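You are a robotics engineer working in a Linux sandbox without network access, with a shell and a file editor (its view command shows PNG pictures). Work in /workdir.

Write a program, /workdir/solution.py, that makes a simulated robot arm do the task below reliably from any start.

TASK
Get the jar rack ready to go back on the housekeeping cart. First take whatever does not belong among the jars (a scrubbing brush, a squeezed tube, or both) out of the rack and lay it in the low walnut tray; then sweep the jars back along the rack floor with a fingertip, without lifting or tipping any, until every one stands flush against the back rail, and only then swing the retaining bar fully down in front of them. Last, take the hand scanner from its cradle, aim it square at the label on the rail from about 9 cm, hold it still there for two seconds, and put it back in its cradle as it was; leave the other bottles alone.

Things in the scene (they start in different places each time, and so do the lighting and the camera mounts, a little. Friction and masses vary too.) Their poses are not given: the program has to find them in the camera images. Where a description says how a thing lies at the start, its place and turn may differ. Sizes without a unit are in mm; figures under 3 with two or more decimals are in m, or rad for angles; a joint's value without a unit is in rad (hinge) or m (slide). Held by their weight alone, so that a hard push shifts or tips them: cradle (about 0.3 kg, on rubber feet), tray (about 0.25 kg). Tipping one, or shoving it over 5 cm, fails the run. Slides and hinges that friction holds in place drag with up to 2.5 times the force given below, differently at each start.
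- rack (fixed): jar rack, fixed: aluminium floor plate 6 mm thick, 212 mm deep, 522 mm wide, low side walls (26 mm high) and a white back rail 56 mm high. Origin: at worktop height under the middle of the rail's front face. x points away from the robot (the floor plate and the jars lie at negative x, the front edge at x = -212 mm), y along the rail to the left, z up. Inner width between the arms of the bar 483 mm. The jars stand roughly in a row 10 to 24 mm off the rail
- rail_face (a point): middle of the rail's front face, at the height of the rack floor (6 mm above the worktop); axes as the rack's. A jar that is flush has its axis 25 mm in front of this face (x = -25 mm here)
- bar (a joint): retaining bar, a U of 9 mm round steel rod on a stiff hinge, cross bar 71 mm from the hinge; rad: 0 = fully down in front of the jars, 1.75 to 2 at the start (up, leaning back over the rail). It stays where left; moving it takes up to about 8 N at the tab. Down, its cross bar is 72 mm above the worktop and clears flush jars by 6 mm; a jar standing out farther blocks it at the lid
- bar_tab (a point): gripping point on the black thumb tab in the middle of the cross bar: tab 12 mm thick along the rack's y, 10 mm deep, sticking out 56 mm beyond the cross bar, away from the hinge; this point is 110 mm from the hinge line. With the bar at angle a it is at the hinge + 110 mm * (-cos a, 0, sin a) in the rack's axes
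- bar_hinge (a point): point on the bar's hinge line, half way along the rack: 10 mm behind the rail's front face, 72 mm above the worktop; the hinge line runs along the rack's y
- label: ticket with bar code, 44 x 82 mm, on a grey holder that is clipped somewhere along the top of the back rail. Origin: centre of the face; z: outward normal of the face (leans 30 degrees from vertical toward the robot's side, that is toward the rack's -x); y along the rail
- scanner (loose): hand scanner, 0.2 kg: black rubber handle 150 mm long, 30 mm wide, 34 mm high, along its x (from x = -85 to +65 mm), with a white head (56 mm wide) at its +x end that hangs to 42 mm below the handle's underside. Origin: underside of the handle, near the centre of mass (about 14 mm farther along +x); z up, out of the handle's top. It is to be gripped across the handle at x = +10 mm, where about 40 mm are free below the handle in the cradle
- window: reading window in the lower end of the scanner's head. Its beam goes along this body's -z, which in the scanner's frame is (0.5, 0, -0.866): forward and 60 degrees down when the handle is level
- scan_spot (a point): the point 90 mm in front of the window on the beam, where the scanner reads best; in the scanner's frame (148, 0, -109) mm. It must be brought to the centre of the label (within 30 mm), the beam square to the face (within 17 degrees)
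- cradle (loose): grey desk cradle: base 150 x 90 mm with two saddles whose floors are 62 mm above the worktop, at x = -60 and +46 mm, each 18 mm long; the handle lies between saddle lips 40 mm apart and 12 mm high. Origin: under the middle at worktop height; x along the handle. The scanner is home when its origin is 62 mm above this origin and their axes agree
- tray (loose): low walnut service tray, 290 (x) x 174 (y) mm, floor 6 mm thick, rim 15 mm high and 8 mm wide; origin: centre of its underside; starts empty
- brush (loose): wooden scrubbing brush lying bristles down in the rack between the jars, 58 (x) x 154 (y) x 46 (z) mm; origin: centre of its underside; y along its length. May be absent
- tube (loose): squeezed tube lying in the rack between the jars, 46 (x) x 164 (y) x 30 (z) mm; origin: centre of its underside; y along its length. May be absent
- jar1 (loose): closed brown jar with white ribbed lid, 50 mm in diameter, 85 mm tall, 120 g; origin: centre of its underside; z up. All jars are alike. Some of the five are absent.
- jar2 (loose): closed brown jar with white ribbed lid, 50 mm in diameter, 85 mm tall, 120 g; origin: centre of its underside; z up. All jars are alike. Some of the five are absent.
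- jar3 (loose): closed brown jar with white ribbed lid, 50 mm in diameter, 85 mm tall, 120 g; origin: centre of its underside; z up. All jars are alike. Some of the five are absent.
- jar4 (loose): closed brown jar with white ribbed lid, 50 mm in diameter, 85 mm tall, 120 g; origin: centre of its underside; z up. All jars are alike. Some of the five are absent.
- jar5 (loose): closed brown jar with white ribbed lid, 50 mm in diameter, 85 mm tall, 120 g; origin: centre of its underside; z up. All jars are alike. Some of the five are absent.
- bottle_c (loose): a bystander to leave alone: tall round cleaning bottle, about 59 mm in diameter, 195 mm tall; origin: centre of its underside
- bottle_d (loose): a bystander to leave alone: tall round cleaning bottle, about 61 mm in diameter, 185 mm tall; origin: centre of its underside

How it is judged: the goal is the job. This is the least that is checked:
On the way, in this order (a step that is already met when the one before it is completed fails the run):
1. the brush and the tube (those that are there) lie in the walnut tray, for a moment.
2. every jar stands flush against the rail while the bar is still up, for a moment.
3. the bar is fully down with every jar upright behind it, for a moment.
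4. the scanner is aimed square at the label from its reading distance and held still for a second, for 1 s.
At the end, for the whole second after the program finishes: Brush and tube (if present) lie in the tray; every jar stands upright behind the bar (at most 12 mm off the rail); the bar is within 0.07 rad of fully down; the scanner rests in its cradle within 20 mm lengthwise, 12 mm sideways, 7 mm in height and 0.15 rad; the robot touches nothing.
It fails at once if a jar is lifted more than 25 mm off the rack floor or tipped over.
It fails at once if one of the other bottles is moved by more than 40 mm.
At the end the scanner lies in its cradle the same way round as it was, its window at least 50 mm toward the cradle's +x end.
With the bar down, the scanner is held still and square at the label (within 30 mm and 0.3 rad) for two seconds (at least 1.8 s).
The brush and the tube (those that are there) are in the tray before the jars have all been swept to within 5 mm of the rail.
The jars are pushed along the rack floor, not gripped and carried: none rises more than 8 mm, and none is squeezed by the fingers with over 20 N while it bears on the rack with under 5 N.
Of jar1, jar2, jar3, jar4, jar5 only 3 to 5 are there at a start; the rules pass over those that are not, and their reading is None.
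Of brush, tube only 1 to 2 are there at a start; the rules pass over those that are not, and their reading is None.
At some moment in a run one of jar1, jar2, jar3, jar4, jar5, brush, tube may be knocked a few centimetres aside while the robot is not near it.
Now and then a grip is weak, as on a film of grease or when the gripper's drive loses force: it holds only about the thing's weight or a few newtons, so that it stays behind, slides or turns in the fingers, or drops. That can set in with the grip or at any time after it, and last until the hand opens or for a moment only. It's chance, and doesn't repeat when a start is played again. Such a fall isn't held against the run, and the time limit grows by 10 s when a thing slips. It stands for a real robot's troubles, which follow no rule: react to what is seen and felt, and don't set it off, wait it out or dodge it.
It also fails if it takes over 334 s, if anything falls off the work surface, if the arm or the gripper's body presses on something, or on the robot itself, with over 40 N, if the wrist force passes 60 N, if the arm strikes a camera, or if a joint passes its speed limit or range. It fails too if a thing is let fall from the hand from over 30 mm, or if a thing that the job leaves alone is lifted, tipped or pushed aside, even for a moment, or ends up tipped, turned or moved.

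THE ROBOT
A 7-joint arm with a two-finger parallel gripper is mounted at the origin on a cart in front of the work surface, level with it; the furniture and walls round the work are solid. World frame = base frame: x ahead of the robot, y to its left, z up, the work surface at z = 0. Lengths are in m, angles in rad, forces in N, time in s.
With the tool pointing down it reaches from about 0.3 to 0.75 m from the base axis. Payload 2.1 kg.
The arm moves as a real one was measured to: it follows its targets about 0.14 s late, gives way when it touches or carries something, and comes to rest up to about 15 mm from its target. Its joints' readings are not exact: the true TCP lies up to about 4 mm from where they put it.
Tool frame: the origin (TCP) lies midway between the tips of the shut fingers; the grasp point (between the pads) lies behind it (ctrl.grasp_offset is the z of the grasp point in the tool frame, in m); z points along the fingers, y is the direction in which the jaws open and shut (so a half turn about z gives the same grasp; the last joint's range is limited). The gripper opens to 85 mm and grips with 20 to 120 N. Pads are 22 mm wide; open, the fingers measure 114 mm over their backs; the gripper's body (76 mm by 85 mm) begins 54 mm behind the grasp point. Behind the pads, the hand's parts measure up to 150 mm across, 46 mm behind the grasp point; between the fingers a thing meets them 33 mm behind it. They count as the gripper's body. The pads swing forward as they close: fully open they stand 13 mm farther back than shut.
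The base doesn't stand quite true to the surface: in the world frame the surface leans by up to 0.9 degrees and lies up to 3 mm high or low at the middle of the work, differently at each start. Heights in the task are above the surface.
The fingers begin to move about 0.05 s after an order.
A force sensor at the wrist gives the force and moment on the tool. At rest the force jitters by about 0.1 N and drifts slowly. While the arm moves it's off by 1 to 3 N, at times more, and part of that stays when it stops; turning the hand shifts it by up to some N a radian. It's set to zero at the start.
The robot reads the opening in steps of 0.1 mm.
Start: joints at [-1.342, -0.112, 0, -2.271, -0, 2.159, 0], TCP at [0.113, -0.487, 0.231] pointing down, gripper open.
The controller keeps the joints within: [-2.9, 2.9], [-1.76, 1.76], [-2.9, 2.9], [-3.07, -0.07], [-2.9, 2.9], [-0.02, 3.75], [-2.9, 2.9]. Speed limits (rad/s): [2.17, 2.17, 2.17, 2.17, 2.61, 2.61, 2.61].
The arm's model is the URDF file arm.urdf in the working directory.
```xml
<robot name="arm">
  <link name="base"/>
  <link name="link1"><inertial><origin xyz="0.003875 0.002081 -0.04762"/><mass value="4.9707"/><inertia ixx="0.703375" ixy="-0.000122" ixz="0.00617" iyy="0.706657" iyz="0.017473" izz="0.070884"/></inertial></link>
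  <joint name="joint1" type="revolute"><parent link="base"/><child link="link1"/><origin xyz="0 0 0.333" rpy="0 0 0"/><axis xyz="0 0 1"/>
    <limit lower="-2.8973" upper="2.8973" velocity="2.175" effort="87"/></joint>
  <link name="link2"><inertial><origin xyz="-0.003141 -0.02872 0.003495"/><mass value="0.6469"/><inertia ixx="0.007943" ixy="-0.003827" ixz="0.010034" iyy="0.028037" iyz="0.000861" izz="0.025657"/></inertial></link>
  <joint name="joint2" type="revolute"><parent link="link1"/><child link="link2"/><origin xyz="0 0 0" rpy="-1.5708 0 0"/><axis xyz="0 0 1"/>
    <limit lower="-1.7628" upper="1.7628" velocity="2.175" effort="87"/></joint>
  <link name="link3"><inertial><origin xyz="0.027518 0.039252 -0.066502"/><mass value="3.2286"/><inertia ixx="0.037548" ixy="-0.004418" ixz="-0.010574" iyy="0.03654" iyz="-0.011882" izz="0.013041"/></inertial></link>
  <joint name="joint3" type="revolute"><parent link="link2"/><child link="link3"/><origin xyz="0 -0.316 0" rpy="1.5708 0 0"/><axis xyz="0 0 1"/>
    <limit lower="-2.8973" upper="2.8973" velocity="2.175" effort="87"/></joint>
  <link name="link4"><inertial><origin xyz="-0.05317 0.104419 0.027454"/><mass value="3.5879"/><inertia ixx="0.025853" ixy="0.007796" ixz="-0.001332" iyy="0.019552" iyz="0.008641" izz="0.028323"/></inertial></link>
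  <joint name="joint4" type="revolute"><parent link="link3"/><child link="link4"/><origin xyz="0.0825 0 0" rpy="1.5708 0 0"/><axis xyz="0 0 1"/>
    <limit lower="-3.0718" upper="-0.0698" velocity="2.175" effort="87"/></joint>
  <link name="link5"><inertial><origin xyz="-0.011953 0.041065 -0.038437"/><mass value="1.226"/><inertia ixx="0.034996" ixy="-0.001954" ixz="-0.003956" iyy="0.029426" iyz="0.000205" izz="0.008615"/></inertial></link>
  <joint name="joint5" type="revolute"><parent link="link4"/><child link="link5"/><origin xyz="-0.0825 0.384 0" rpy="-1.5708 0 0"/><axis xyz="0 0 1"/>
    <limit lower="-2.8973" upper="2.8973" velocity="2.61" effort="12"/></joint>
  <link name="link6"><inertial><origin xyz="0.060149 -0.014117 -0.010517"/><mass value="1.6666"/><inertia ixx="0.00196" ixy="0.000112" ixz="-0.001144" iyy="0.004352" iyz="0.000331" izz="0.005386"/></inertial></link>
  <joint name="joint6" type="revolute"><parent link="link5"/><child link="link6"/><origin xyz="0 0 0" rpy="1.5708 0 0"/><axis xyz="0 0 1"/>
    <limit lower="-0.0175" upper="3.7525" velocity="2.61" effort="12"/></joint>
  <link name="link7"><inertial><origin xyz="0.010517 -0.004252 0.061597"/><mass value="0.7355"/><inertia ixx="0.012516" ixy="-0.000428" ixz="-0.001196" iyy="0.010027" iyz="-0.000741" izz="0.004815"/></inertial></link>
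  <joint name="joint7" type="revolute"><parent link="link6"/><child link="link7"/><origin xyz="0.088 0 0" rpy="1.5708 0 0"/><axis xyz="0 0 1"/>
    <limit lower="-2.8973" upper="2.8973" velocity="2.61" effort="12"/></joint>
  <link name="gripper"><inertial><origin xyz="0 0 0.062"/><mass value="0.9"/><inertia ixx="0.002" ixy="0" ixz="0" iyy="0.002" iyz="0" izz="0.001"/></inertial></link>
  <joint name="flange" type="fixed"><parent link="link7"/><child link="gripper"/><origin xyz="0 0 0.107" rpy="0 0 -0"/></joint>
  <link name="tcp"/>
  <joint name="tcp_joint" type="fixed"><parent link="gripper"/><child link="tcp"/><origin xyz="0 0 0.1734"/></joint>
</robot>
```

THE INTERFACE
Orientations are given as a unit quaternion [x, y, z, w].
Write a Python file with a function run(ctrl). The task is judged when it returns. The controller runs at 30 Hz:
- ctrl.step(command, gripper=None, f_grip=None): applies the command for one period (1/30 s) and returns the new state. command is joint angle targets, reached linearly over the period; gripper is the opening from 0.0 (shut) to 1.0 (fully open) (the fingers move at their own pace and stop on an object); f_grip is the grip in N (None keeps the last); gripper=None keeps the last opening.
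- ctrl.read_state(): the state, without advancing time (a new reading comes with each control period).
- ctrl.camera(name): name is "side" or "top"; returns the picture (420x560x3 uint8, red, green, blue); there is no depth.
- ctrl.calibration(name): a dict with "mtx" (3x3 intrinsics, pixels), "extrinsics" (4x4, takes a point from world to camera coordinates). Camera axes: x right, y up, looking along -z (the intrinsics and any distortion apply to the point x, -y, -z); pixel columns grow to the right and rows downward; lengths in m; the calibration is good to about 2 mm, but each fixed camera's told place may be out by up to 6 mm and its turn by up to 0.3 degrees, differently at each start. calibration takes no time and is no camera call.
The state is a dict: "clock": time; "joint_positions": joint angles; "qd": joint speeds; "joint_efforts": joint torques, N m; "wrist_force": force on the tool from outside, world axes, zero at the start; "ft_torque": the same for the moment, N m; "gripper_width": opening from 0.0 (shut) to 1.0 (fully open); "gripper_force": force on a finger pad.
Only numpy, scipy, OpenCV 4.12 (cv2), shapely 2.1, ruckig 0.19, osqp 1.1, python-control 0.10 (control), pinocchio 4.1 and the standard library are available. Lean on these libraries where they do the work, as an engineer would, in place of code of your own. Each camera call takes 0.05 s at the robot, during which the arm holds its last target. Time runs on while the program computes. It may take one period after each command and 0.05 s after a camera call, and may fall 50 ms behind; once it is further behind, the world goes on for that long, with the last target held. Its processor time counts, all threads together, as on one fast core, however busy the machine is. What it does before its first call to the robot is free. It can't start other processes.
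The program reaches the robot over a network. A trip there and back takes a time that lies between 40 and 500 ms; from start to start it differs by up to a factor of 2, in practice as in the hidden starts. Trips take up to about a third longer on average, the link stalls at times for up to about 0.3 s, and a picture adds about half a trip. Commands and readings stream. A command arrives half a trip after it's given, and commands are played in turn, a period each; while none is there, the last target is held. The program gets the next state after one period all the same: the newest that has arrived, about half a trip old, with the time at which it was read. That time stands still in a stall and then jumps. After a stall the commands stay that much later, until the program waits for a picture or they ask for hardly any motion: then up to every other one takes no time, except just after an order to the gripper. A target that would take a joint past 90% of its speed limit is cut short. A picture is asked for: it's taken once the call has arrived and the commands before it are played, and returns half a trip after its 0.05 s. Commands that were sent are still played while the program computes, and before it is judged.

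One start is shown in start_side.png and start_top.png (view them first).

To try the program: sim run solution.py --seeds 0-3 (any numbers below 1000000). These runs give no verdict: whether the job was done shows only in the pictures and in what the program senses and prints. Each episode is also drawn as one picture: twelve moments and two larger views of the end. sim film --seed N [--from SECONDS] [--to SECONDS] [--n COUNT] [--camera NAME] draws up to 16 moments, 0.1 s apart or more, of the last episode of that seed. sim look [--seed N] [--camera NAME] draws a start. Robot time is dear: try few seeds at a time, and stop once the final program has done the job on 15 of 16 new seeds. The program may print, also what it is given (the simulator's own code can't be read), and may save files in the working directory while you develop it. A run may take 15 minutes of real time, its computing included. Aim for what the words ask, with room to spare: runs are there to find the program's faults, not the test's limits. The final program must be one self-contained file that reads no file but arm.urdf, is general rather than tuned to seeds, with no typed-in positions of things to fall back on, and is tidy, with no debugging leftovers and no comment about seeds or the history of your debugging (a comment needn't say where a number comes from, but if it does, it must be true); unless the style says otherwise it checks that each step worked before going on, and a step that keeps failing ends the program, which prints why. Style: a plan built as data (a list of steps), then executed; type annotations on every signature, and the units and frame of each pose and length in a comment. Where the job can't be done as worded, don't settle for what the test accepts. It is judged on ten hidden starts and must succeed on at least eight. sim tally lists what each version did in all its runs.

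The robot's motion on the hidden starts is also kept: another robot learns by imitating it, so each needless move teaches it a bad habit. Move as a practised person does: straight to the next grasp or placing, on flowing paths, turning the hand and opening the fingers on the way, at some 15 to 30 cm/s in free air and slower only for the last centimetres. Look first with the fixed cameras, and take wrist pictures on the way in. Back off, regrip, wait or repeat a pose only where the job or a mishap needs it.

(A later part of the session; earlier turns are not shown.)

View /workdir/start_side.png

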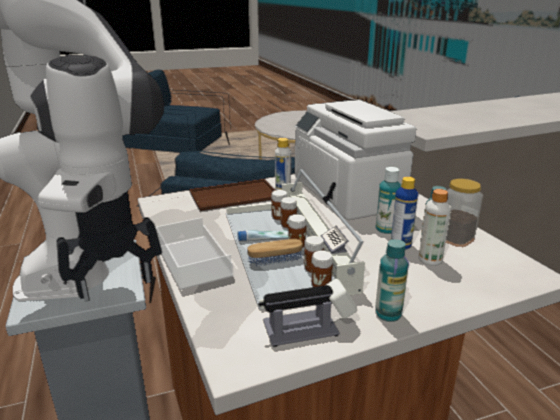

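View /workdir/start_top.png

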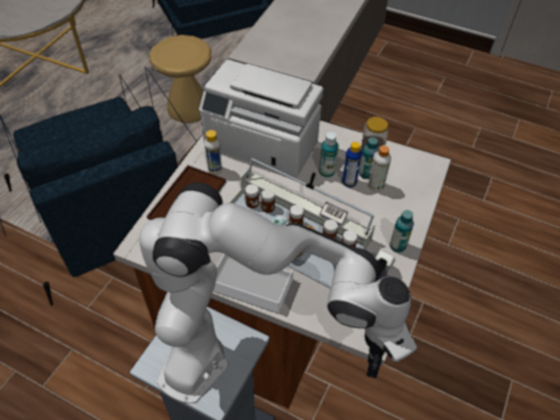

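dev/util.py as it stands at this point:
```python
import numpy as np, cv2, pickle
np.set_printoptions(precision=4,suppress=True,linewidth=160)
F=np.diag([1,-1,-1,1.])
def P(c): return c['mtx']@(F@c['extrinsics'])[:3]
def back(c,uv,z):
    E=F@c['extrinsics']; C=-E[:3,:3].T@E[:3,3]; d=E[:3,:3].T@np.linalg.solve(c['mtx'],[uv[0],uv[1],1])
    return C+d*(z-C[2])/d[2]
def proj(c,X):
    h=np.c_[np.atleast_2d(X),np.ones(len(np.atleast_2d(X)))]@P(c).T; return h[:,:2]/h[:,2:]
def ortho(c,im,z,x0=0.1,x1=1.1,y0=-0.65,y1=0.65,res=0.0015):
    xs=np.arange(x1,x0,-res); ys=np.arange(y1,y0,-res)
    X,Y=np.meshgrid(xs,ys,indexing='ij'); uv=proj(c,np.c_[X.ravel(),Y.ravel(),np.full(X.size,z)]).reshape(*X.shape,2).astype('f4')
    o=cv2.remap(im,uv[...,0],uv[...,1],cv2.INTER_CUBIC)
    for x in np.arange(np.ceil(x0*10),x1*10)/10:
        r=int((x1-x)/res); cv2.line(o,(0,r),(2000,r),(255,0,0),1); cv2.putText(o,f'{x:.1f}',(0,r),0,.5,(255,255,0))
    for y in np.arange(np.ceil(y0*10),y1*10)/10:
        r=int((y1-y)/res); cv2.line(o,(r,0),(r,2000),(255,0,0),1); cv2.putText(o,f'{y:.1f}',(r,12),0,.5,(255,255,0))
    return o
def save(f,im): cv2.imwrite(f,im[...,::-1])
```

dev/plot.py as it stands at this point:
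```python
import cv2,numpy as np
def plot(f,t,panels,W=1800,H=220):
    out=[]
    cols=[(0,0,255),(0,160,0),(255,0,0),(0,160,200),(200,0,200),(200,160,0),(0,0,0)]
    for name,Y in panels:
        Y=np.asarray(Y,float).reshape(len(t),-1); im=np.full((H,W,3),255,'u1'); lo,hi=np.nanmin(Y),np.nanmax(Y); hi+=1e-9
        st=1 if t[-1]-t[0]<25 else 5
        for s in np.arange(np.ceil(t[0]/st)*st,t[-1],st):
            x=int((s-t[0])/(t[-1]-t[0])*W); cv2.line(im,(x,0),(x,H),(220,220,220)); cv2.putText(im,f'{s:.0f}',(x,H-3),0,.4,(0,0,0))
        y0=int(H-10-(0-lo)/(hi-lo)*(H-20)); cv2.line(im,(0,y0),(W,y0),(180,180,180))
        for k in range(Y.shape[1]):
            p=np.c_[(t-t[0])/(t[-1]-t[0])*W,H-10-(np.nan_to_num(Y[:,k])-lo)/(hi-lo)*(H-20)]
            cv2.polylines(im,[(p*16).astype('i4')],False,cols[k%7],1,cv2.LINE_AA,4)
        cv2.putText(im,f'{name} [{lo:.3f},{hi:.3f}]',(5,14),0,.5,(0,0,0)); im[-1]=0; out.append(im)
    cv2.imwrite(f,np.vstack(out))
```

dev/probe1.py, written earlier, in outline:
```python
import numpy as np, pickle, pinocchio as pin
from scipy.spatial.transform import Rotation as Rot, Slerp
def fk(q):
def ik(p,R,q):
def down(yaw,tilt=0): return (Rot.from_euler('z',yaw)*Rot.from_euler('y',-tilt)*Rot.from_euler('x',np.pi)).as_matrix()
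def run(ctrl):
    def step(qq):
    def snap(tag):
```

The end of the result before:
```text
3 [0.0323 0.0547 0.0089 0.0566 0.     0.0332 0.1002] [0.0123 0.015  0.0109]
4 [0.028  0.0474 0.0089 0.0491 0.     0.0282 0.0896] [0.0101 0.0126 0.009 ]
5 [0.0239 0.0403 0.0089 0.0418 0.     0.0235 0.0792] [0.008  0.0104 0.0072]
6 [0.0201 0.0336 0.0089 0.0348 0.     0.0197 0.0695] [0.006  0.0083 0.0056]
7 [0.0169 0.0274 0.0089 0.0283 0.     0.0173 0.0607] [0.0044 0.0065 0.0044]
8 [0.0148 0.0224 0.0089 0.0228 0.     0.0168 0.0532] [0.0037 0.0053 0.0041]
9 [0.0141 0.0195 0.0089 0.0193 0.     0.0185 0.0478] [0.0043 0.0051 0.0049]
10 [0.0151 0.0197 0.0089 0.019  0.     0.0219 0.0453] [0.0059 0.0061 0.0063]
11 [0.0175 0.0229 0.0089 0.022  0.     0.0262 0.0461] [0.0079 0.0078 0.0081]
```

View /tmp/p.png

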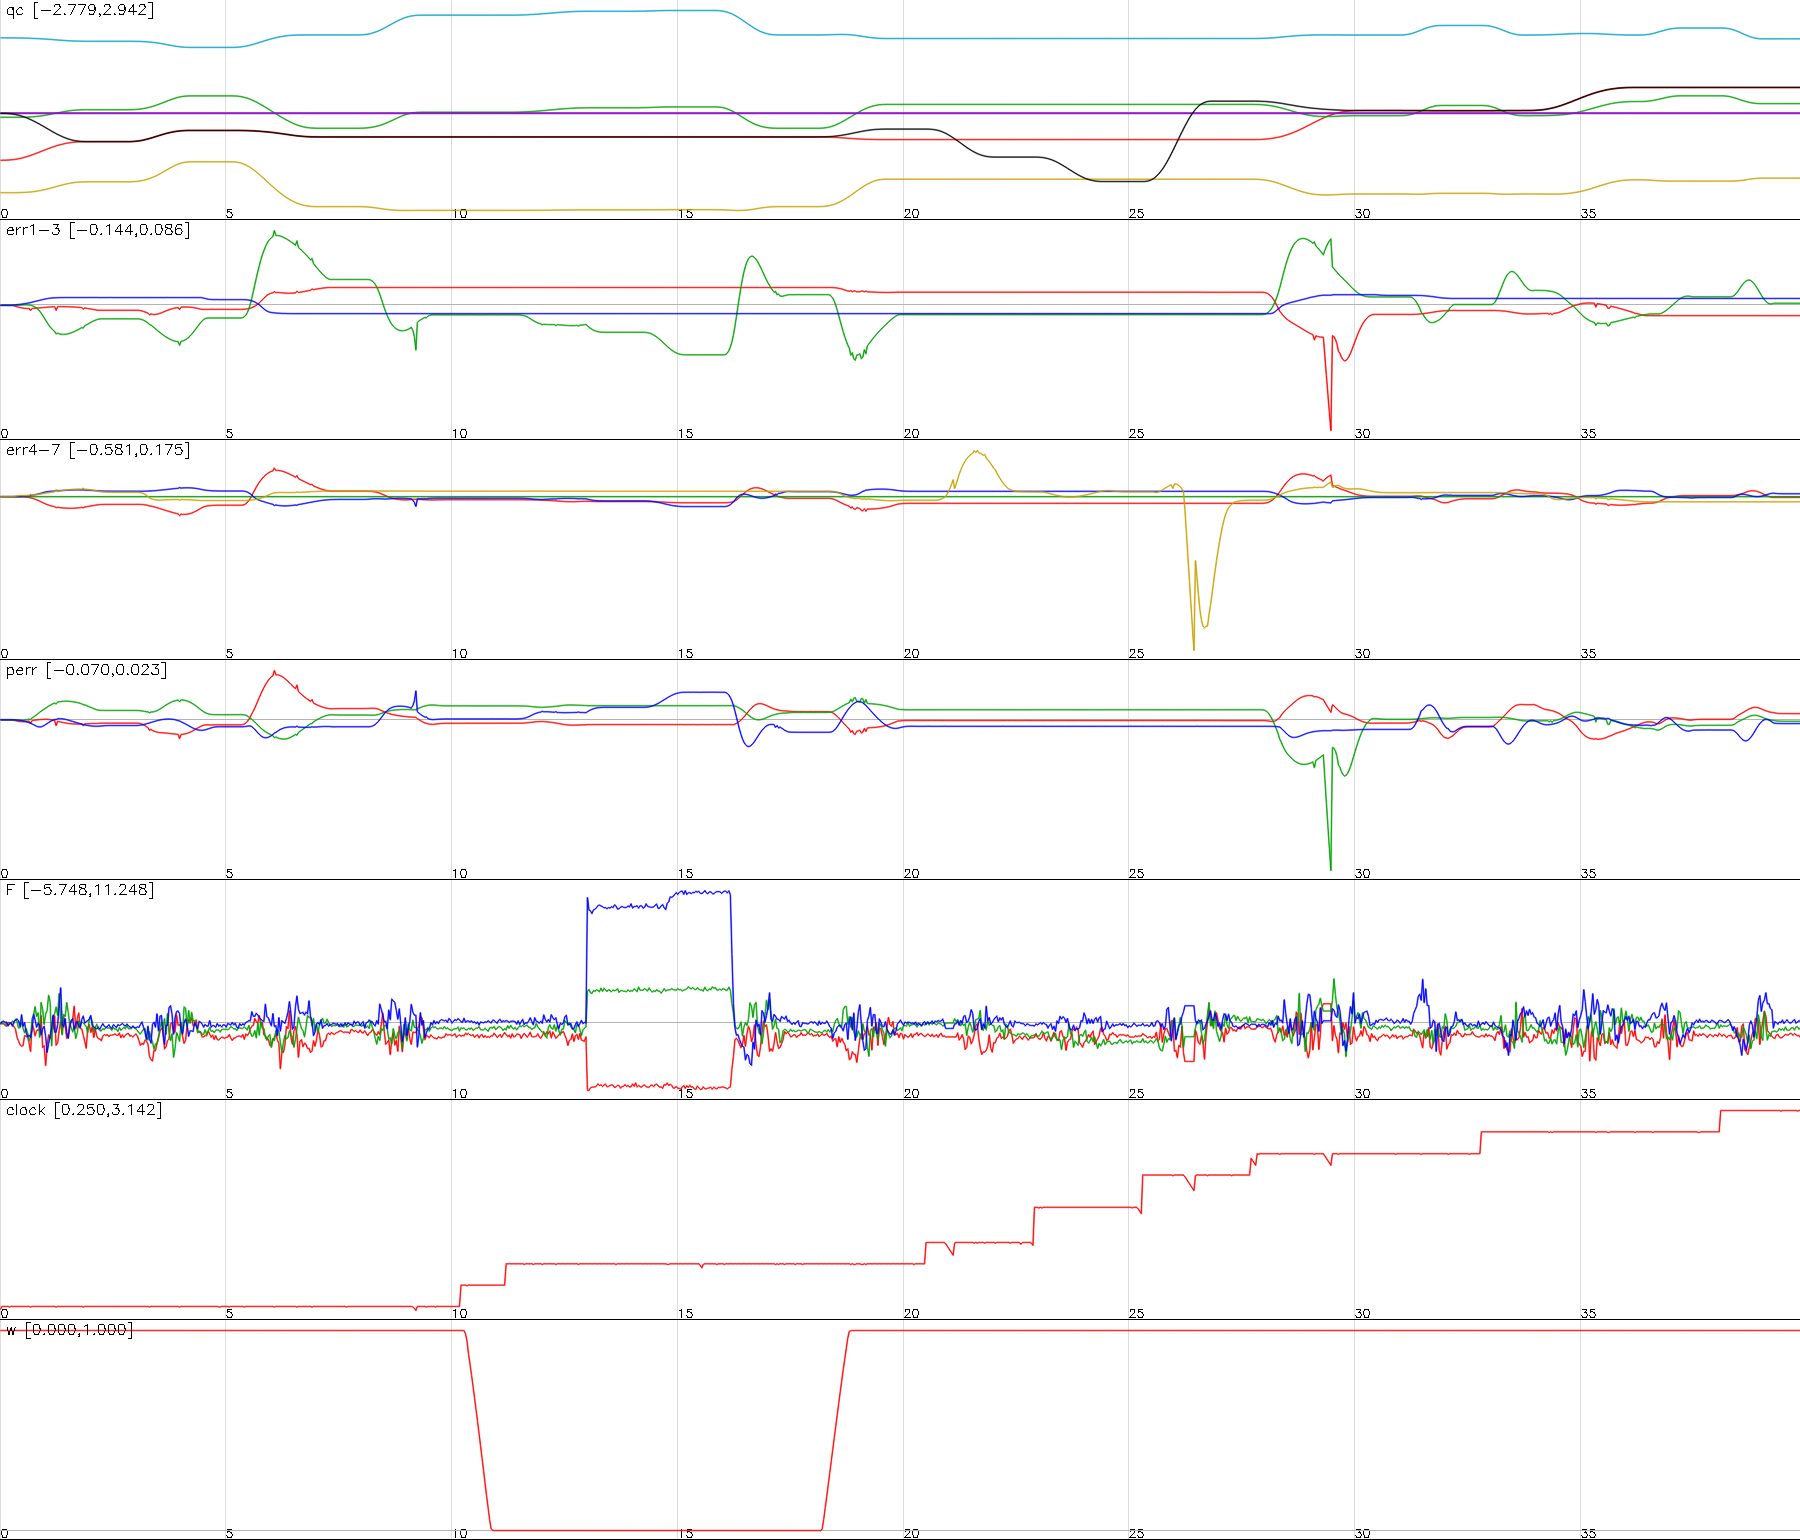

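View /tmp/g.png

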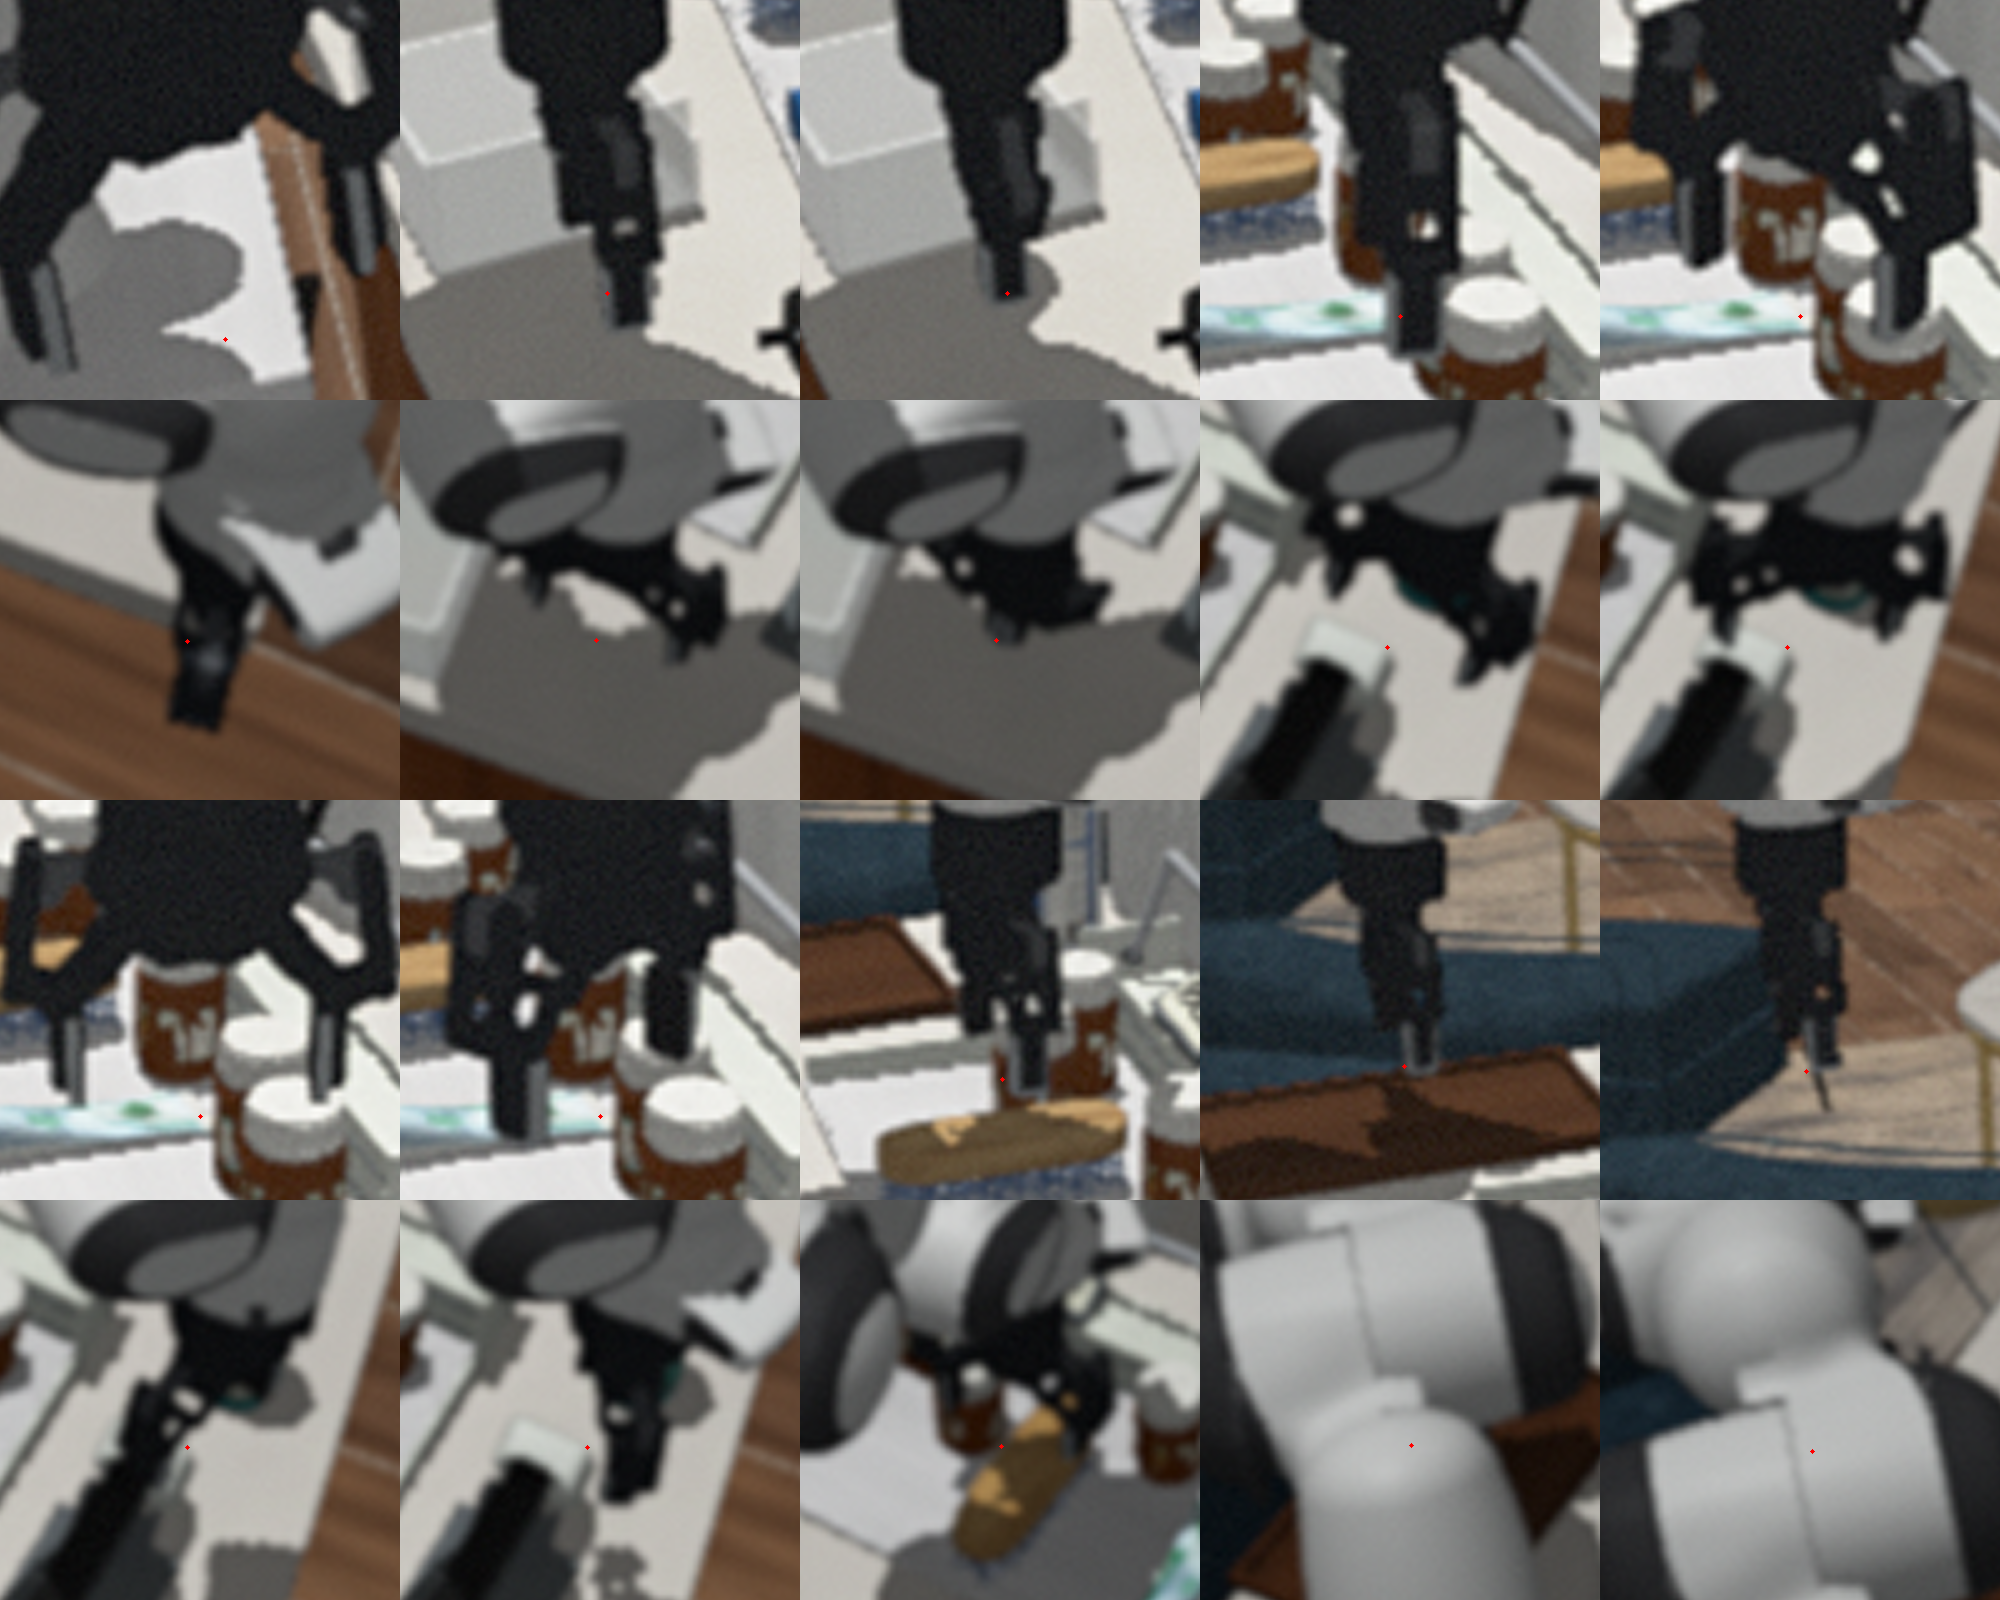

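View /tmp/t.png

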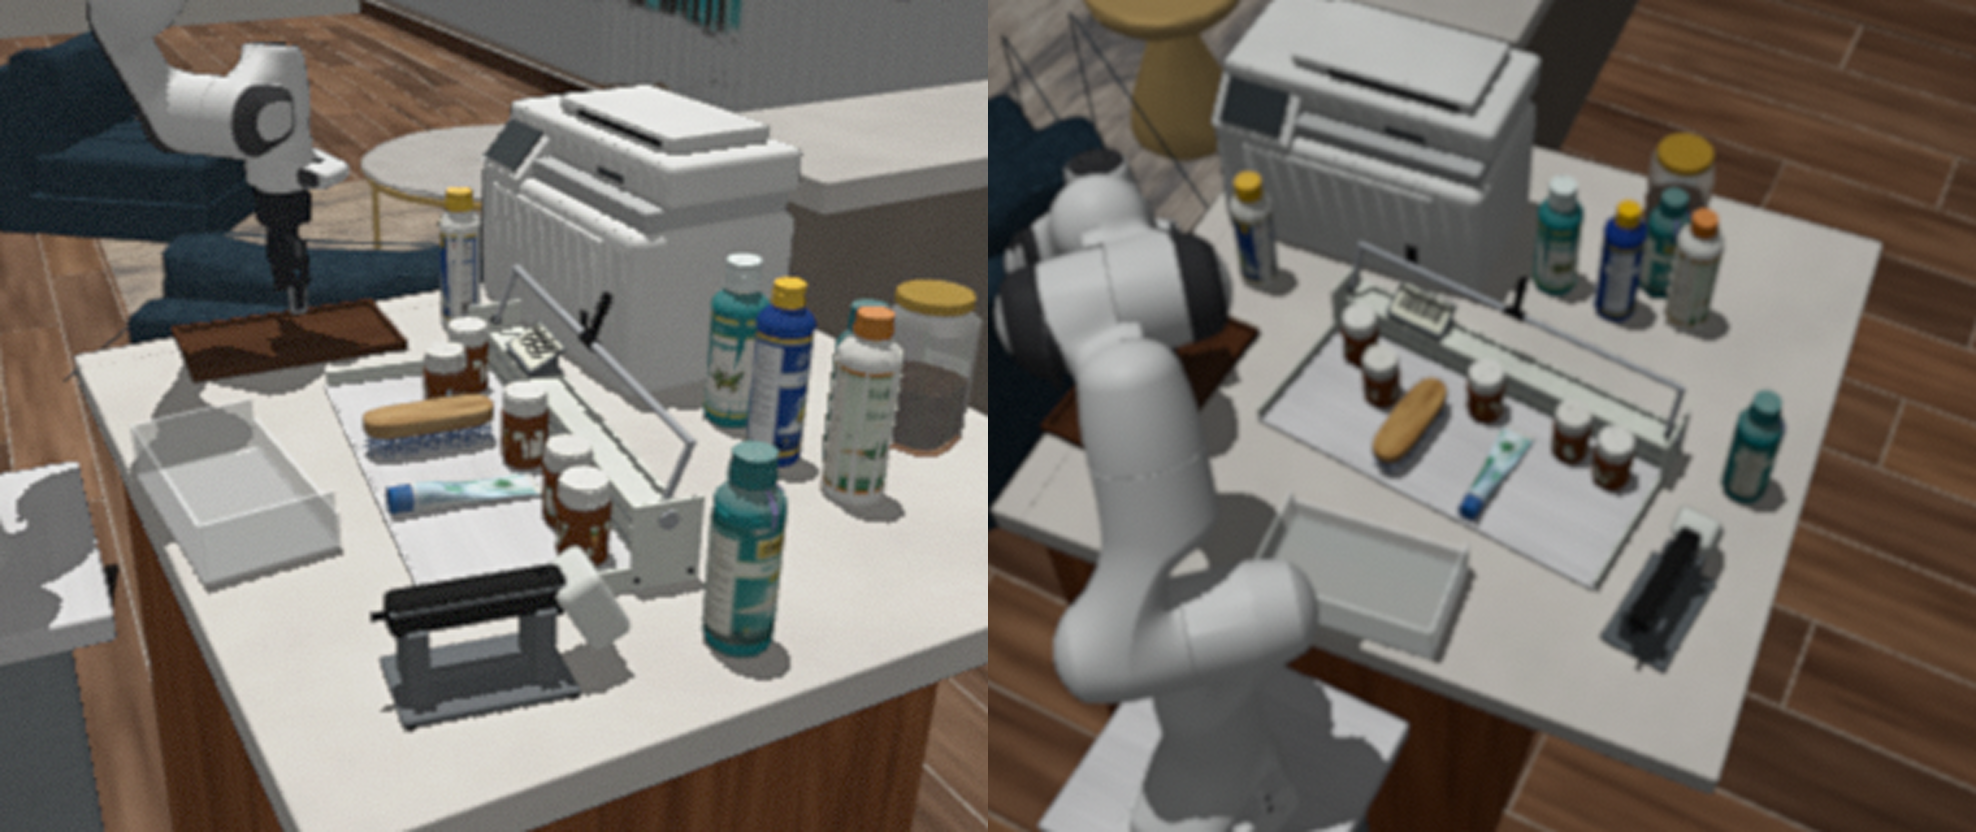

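```bash
cd /workdir; cat > dev/sysid.py <<'E'
import sys; sys.path.insert(0,'dev')
from util import *; from plot import plot; from probe1 import *
from scipy.optimize import least_squares
cal,pics,log=pickle.load(open('dev/data/p1.pkl','rb'))
qc=np.array([l[0] for l in log]); q=np.array([l[2]['joint_positions'] for l in log]); t=np.arange(len(q))/30
qd=np.array([l[2]['qd'] for l in log]); tau=np.array([l[2]['joint_efforts'] for l in log])
g=np.array([pin.computeGeneralizedGravity(M,D,x).copy() for x in q])
plot('/tmp/p.png',t,[(f'tau{j+1}',np.c_[(tau-g)[:,j],qd[:,j]*3]) for j in range(7)])
Js=np.array([pin.computeFrameJacobian(M,D,x,T,pin.LOCAL_WORLD_ALIGNED) for x in q])
Jf=np.array([pin.computeFrameJacobian(M,D,x,M.getFrameId('gripper'),pin.LOCAL_WORLD_ALIGNED) for x in q])
qdd=np.gradient(qd,axis=0)*30
dyn=np.array([pin.rnea(M,D,a,b,c).copy() for a,b,c in zip(q,qd,qdd)])-g
ok=((t<9)|((t>9.5)&(t<12.5))|((t>16.5)&(t<20.8))|((t>23.2)&(t<25.2))|(t>33))
for nm,J in (('tcp',Js),('fl',Jf)):
  for d in (2,2.5,3,3.5,4,5):
    e=np.array([np.interp(t-d/30,t,qc[:,j]) for j in range(7)]).T-q
    A=np.einsum('nki,nkj->nij',J[:,:3],J[:,:3]);B=np.einsum('nki,nkj->nij',J[:,3:],J[:,3:])
    mv=(abs(qd)>.03)&ok[:,None]
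    def res(x):
        r=np.einsum('nij,nj->ni',x[0]*A+15*B+np.diag([40,30,50,25,35,25,10])*x[1],e)-np.einsum('nij,nj->ni',x[2]*A+x[3]*B+np.diag(x[4:11]),qd)-x[11:18]*np.sign(qd)-dyn*x[18]-x[19:26]
        return r[mv]
    s=least_squares(res,np.r_[400,1,37,2,4,6,5,5,3,2,1,[.5]*7,1,[0]*7],loss='soft_l1',f_scale=.1); print(nm,d,np.std(s.fun),s.x.round(2))
E
python dev/sysid.py
```

View /tmp/p.png

```text
tcp 2 0.1196900130401806 [   22.29     0.11     0.84     2.79     0.97     0.92    -3.81     0.64 -2387.86    -0.03    -0.27     0.05     0.16   702.57     0.09  -572.3      0.16
     0.28     0.14    -0.07    -0.1    702.34     0.01   -46.58     0.01     0.08]
tcp 2.5 0.10926154074233771 [   25.97     0.13     0.98     2.56     0.95     0.99    -3.74     0.71  1351.9     -0.01    -0.3      0.08     0.17   663.3      0.11 -1193.22     0.17
     0.28     0.14    -0.07    -0.11   663.05     0.01   177.99     0.01     0.08]
tcp 3 0.10120850682616 [   29.49     0.15     1.02     2.34     0.89     1.05    -3.72     0.77    37.3     -0.01    -0.33     0.11     0.18   297.15     0.12 -1149.48     0.17
     0.29     0.14    -0.07    -0.12   296.9      0.01  -198.65     0.01     0.08]
tcp 3.5 0.09673612374130834 [  31.71    0.16    0.85    2.11    0.79    1.07   -3.68    0.78  888.32   -0.04   -0.36    0.13    0.17 -391.86    0.12  601.39    0.18    0.29    0.13
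   -0.07   -0.12 -392.13    0.01  -39.21    0.01    0.08]
tcp 4 0.0948374038496567 [  32.59    0.17    0.58    1.86    0.64    1.04   -3.63    0.73 1818.52   -0.1    -0.38    0.13    0.16  914.41    0.12  -76.16    0.18    0.29    0.12
   -0.06   -0.11  914.14    0.02  114.04    0.01    0.08]
tcp 5 0.09678855187287887 [  31.34    0.14   -0.1     1.35    0.29    0.86   -3.3     0.49 -434.35   -0.26   -0.42    0.1     0.12 -374.84    0.1  1459.04    0.18    0.28    0.09
   -0.06   -0.09 -375.11    0.01 -259.19    0.01    0.08]
fl 2 0.12507930349209795 [  62.      0.1     5.81    2.76    1.02    1.06   -0.45    0.56 1251.34   -0.1    -0.26    0.14    0.26 1987.17    0.14  620.61    0.16    0.27    0.24
   -0.11   -0.19 1986.94    0.07 1330.24    0.02    0.07]
fl 2.5 0.1136244256219538 [   74.69     0.12     6.52     2.53     0.99     1.17     0.06     0.65   -71.26    -0.07    -0.28     0.18     0.28 -1256.39     0.17   975.12     0.16
     0.28     0.25    -0.11    -0.22 -1256.63     0.08   750.94     0.02     0.08]
fl 3 0.10456279138840292 [  82.82    0.14    6.5     2.32    0.87    1.24    0.17    0.68  406.8    -0.08   -0.32    0.2     0.29  394.4     0.18 1001.19    0.17    0.28    0.24
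   -0.11   -0.23  394.15    0.08 -627.64    0.02    0.08]
fl 3.5 0.09972838282791213 [  83.51    0.14    5.58    2.09    0.69    1.23   -0.06    0.64 -443.27   -0.12   -0.37    0.21    0.27 -295.14    0.18 -490.3     0.17    0.29    0.22
   -0.1    -0.22 -295.39    0.08  -85.96    0.02    0.08]
fl 4 0.09820926211670034 [  77.17    0.12    4.21    1.85    0.44    1.12   -0.52    0.5  1471.53   -0.2    -0.41    0.18    0.22 -653.93    0.15 -739.17    0.17    0.29    0.18
   -0.09   -0.19 -654.17    0.07   75.59    0.02    0.08]
fl 5 0.10043000595107292 [  62.18    0.07    1.85    1.35    0.      0.84   -1.06    0.17 1360.47   -0.36   -0.46    0.11    0.13  426.2     0.1  -207.71    0.16    0.27    0.11
   -0.07   -0.12  425.97    0.05 -562.17    0.02    0.08]
```

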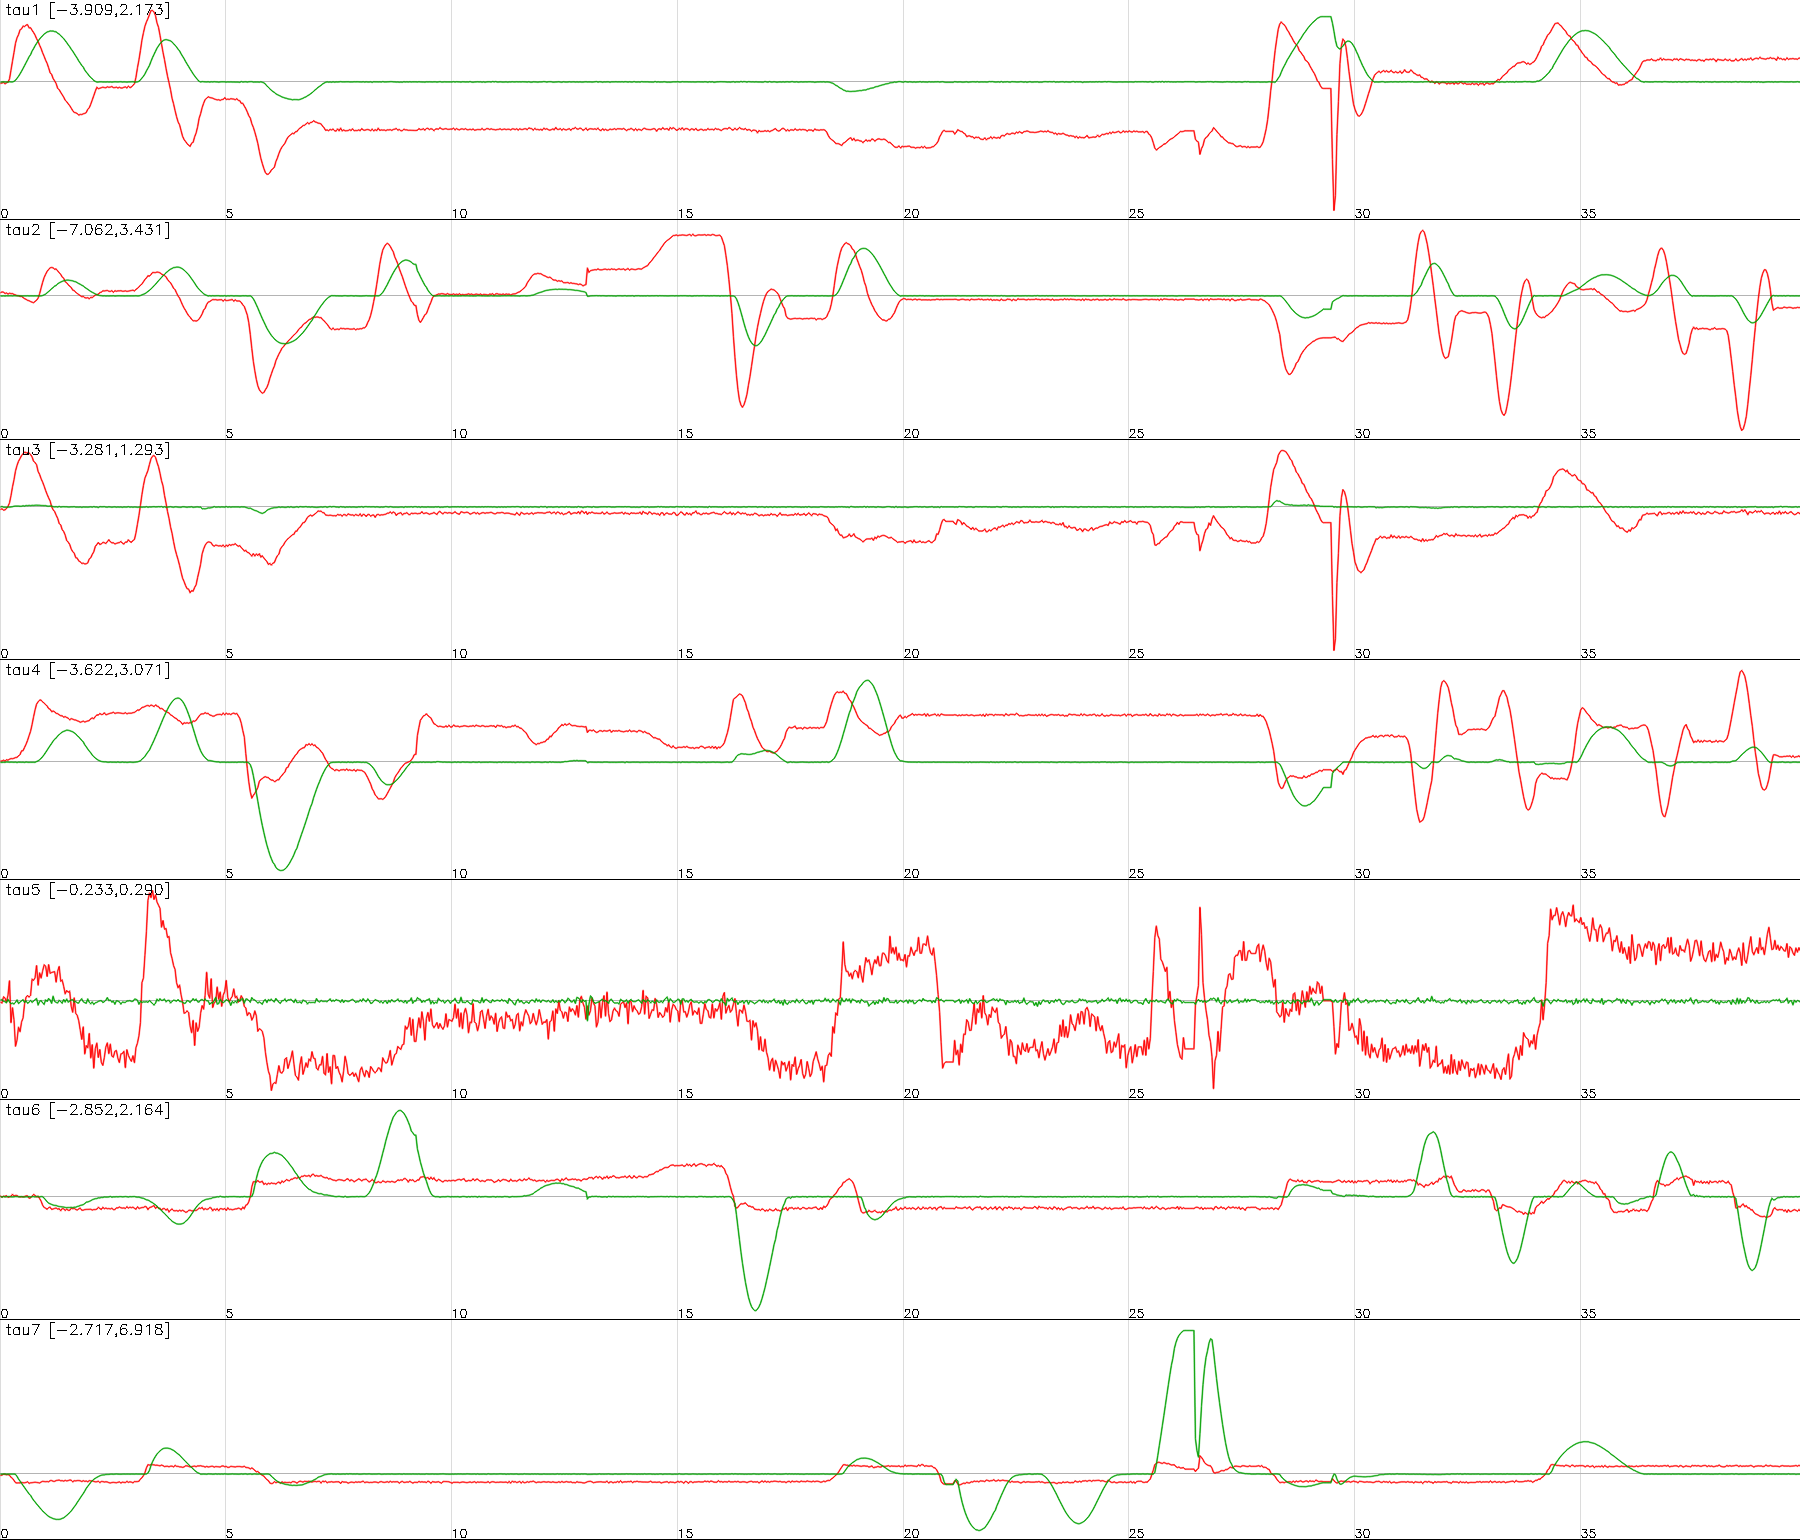

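```bash
cd /workdir; python - <<'E'
src=open('dev/sysid.py').read().split("for nm,J")[0]
exec(src)
for nm,J in (('tcp',Js),('fl',Jf)):
  for d in (2,2.5,3,3.5,4):
    e=np.array([np.interp(t-d/30,t,qc[:,j]) for j in range(7)]).T-q
    A=np.einsum('nki,nkj->nij',J[:,:3],J[:,:3]);B=np.einsum('nki,nkj->nij',J[:,3:],J[:,3:])
    def res(x):
        r=np.einsum('nij,nj->ni',x[0]*A+x[1]*B+np.diag(x[2:9]),e)-np.einsum('nij,nj->ni',x[9]*A+x[10]*B+np.diag(x[11:18]),qd)-(tau-g)
        return np.r_[r[ok].ravel(),(x[6]-35)*.01,(x[15]-3)*.01]
    s=least_squares(res,np.r_[400,15,40,30,50,25,35,25,10,37,2,4,6,5,5,3,2,1],loss='soft_l1',f_scale=.1); print(nm,d,np.std(s.fun),s.x.round(2))
for j in range(7):
    mv=(abs(qd[:,j])>.03)&ok
    if mv.sum()>10: 
        X=np.c_[np.sign(qd[:,j]),qd[:,j],qdd[:,j],np.ones(len(q))][mv]; y=(tau-g-dyn)[mv,j]; c=np.linalg.lstsq(X,y)[0]; print(j+1,c,np.std(y-X@c))
E
```

```text
tcp 2 0.2862813738628666 [275.63   9.69  51.33  38.35  25.17  19.48  32.76  29.48  13.24  35.28   2.     8.34   7.01  -0.4    5.32  -6.99   3.89   1.62]
tcp 2.5 0.26272762193249977 [301.77   9.11  49.21  42.23  30.04  20.28  32.76  31.89  13.84  34.26   1.76   7.38   7.31  -0.51   5.41  -7.18   3.85   1.48]
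tcp 3 0.24968382963242278 [326.53   9.    47.54  46.02  33.59  20.85  32.68  34.    14.04  32.61   1.58   6.58   7.5   -2.31   5.44  -7.38   3.7    1.3 ]
tcp 3.5 0.25282643854453674 [345.72   9.53  46.49  49.68  35.29  21.35  32.5   35.32  13.69  29.85   1.45   5.56   7.55  -4.47   5.37  -7.61   3.36   1.08]
tcp 4 0.27255281519674884 [365.58  10.07  45.34  53.93  36.48  20.95  32.3   36.6   13.26  26.65   1.31   4.41   7.62  -6.69   5.1   -7.71   2.96   0.86]
fl 2 0.23404015101319164 [348.73  14.67  47.51  21.98  38.89  24.15  34.75  22.16  10.04  43.13   2.72   8.53   4.87   7.54   6.07  -1.95   2.5    1.25]
fl 2.5 0.19526103528164412 [383.72  15.35  45.55  24.79  44.43  24.83  34.69  23.76   9.82  42.01   2.57   7.74   5.36   8.27   6.07  -2.04   2.37   1.06]
fl 3 0.16823137654919304 [422.28  15.63  43.07  27.78  50.44  23.52  34.67  25.59   9.78  40.25   2.35   7.08   5.84   8.71   5.71  -2.08   2.22   0.92]
fl 3.5 0.1671146561683438 [444.94  16.04  41.79  30.42  52.78  23.15  34.59  26.46   9.54  36.19   2.14   6.37   6.11   7.53   5.31  -1.9    1.92   0.74]
fl 4 0.19148992320134336 [467.25  16.37  40.3   33.35  53.98  21.75  34.47  27.07   9.24  32.38   1.89   5.02   6.33   5.08   4.65  -1.65   1.6    0.58]
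1 [ 1.1241 -0.1847  0.2126 -0.6786] 0.293296151303327
2 [ 1.4385 -0.0181  0.3028 -1.1361] 0.33662361371765315
4 [ 0.8657 -0.026   0.1241  0.5978] 0.1650073558322733
6 [0.3548 0.0169 0.0514 0.0502] 0.028975914040690734
7 [ 0.3916 -0.0489  0.0308  0.0052] 0.021276080188139142
```

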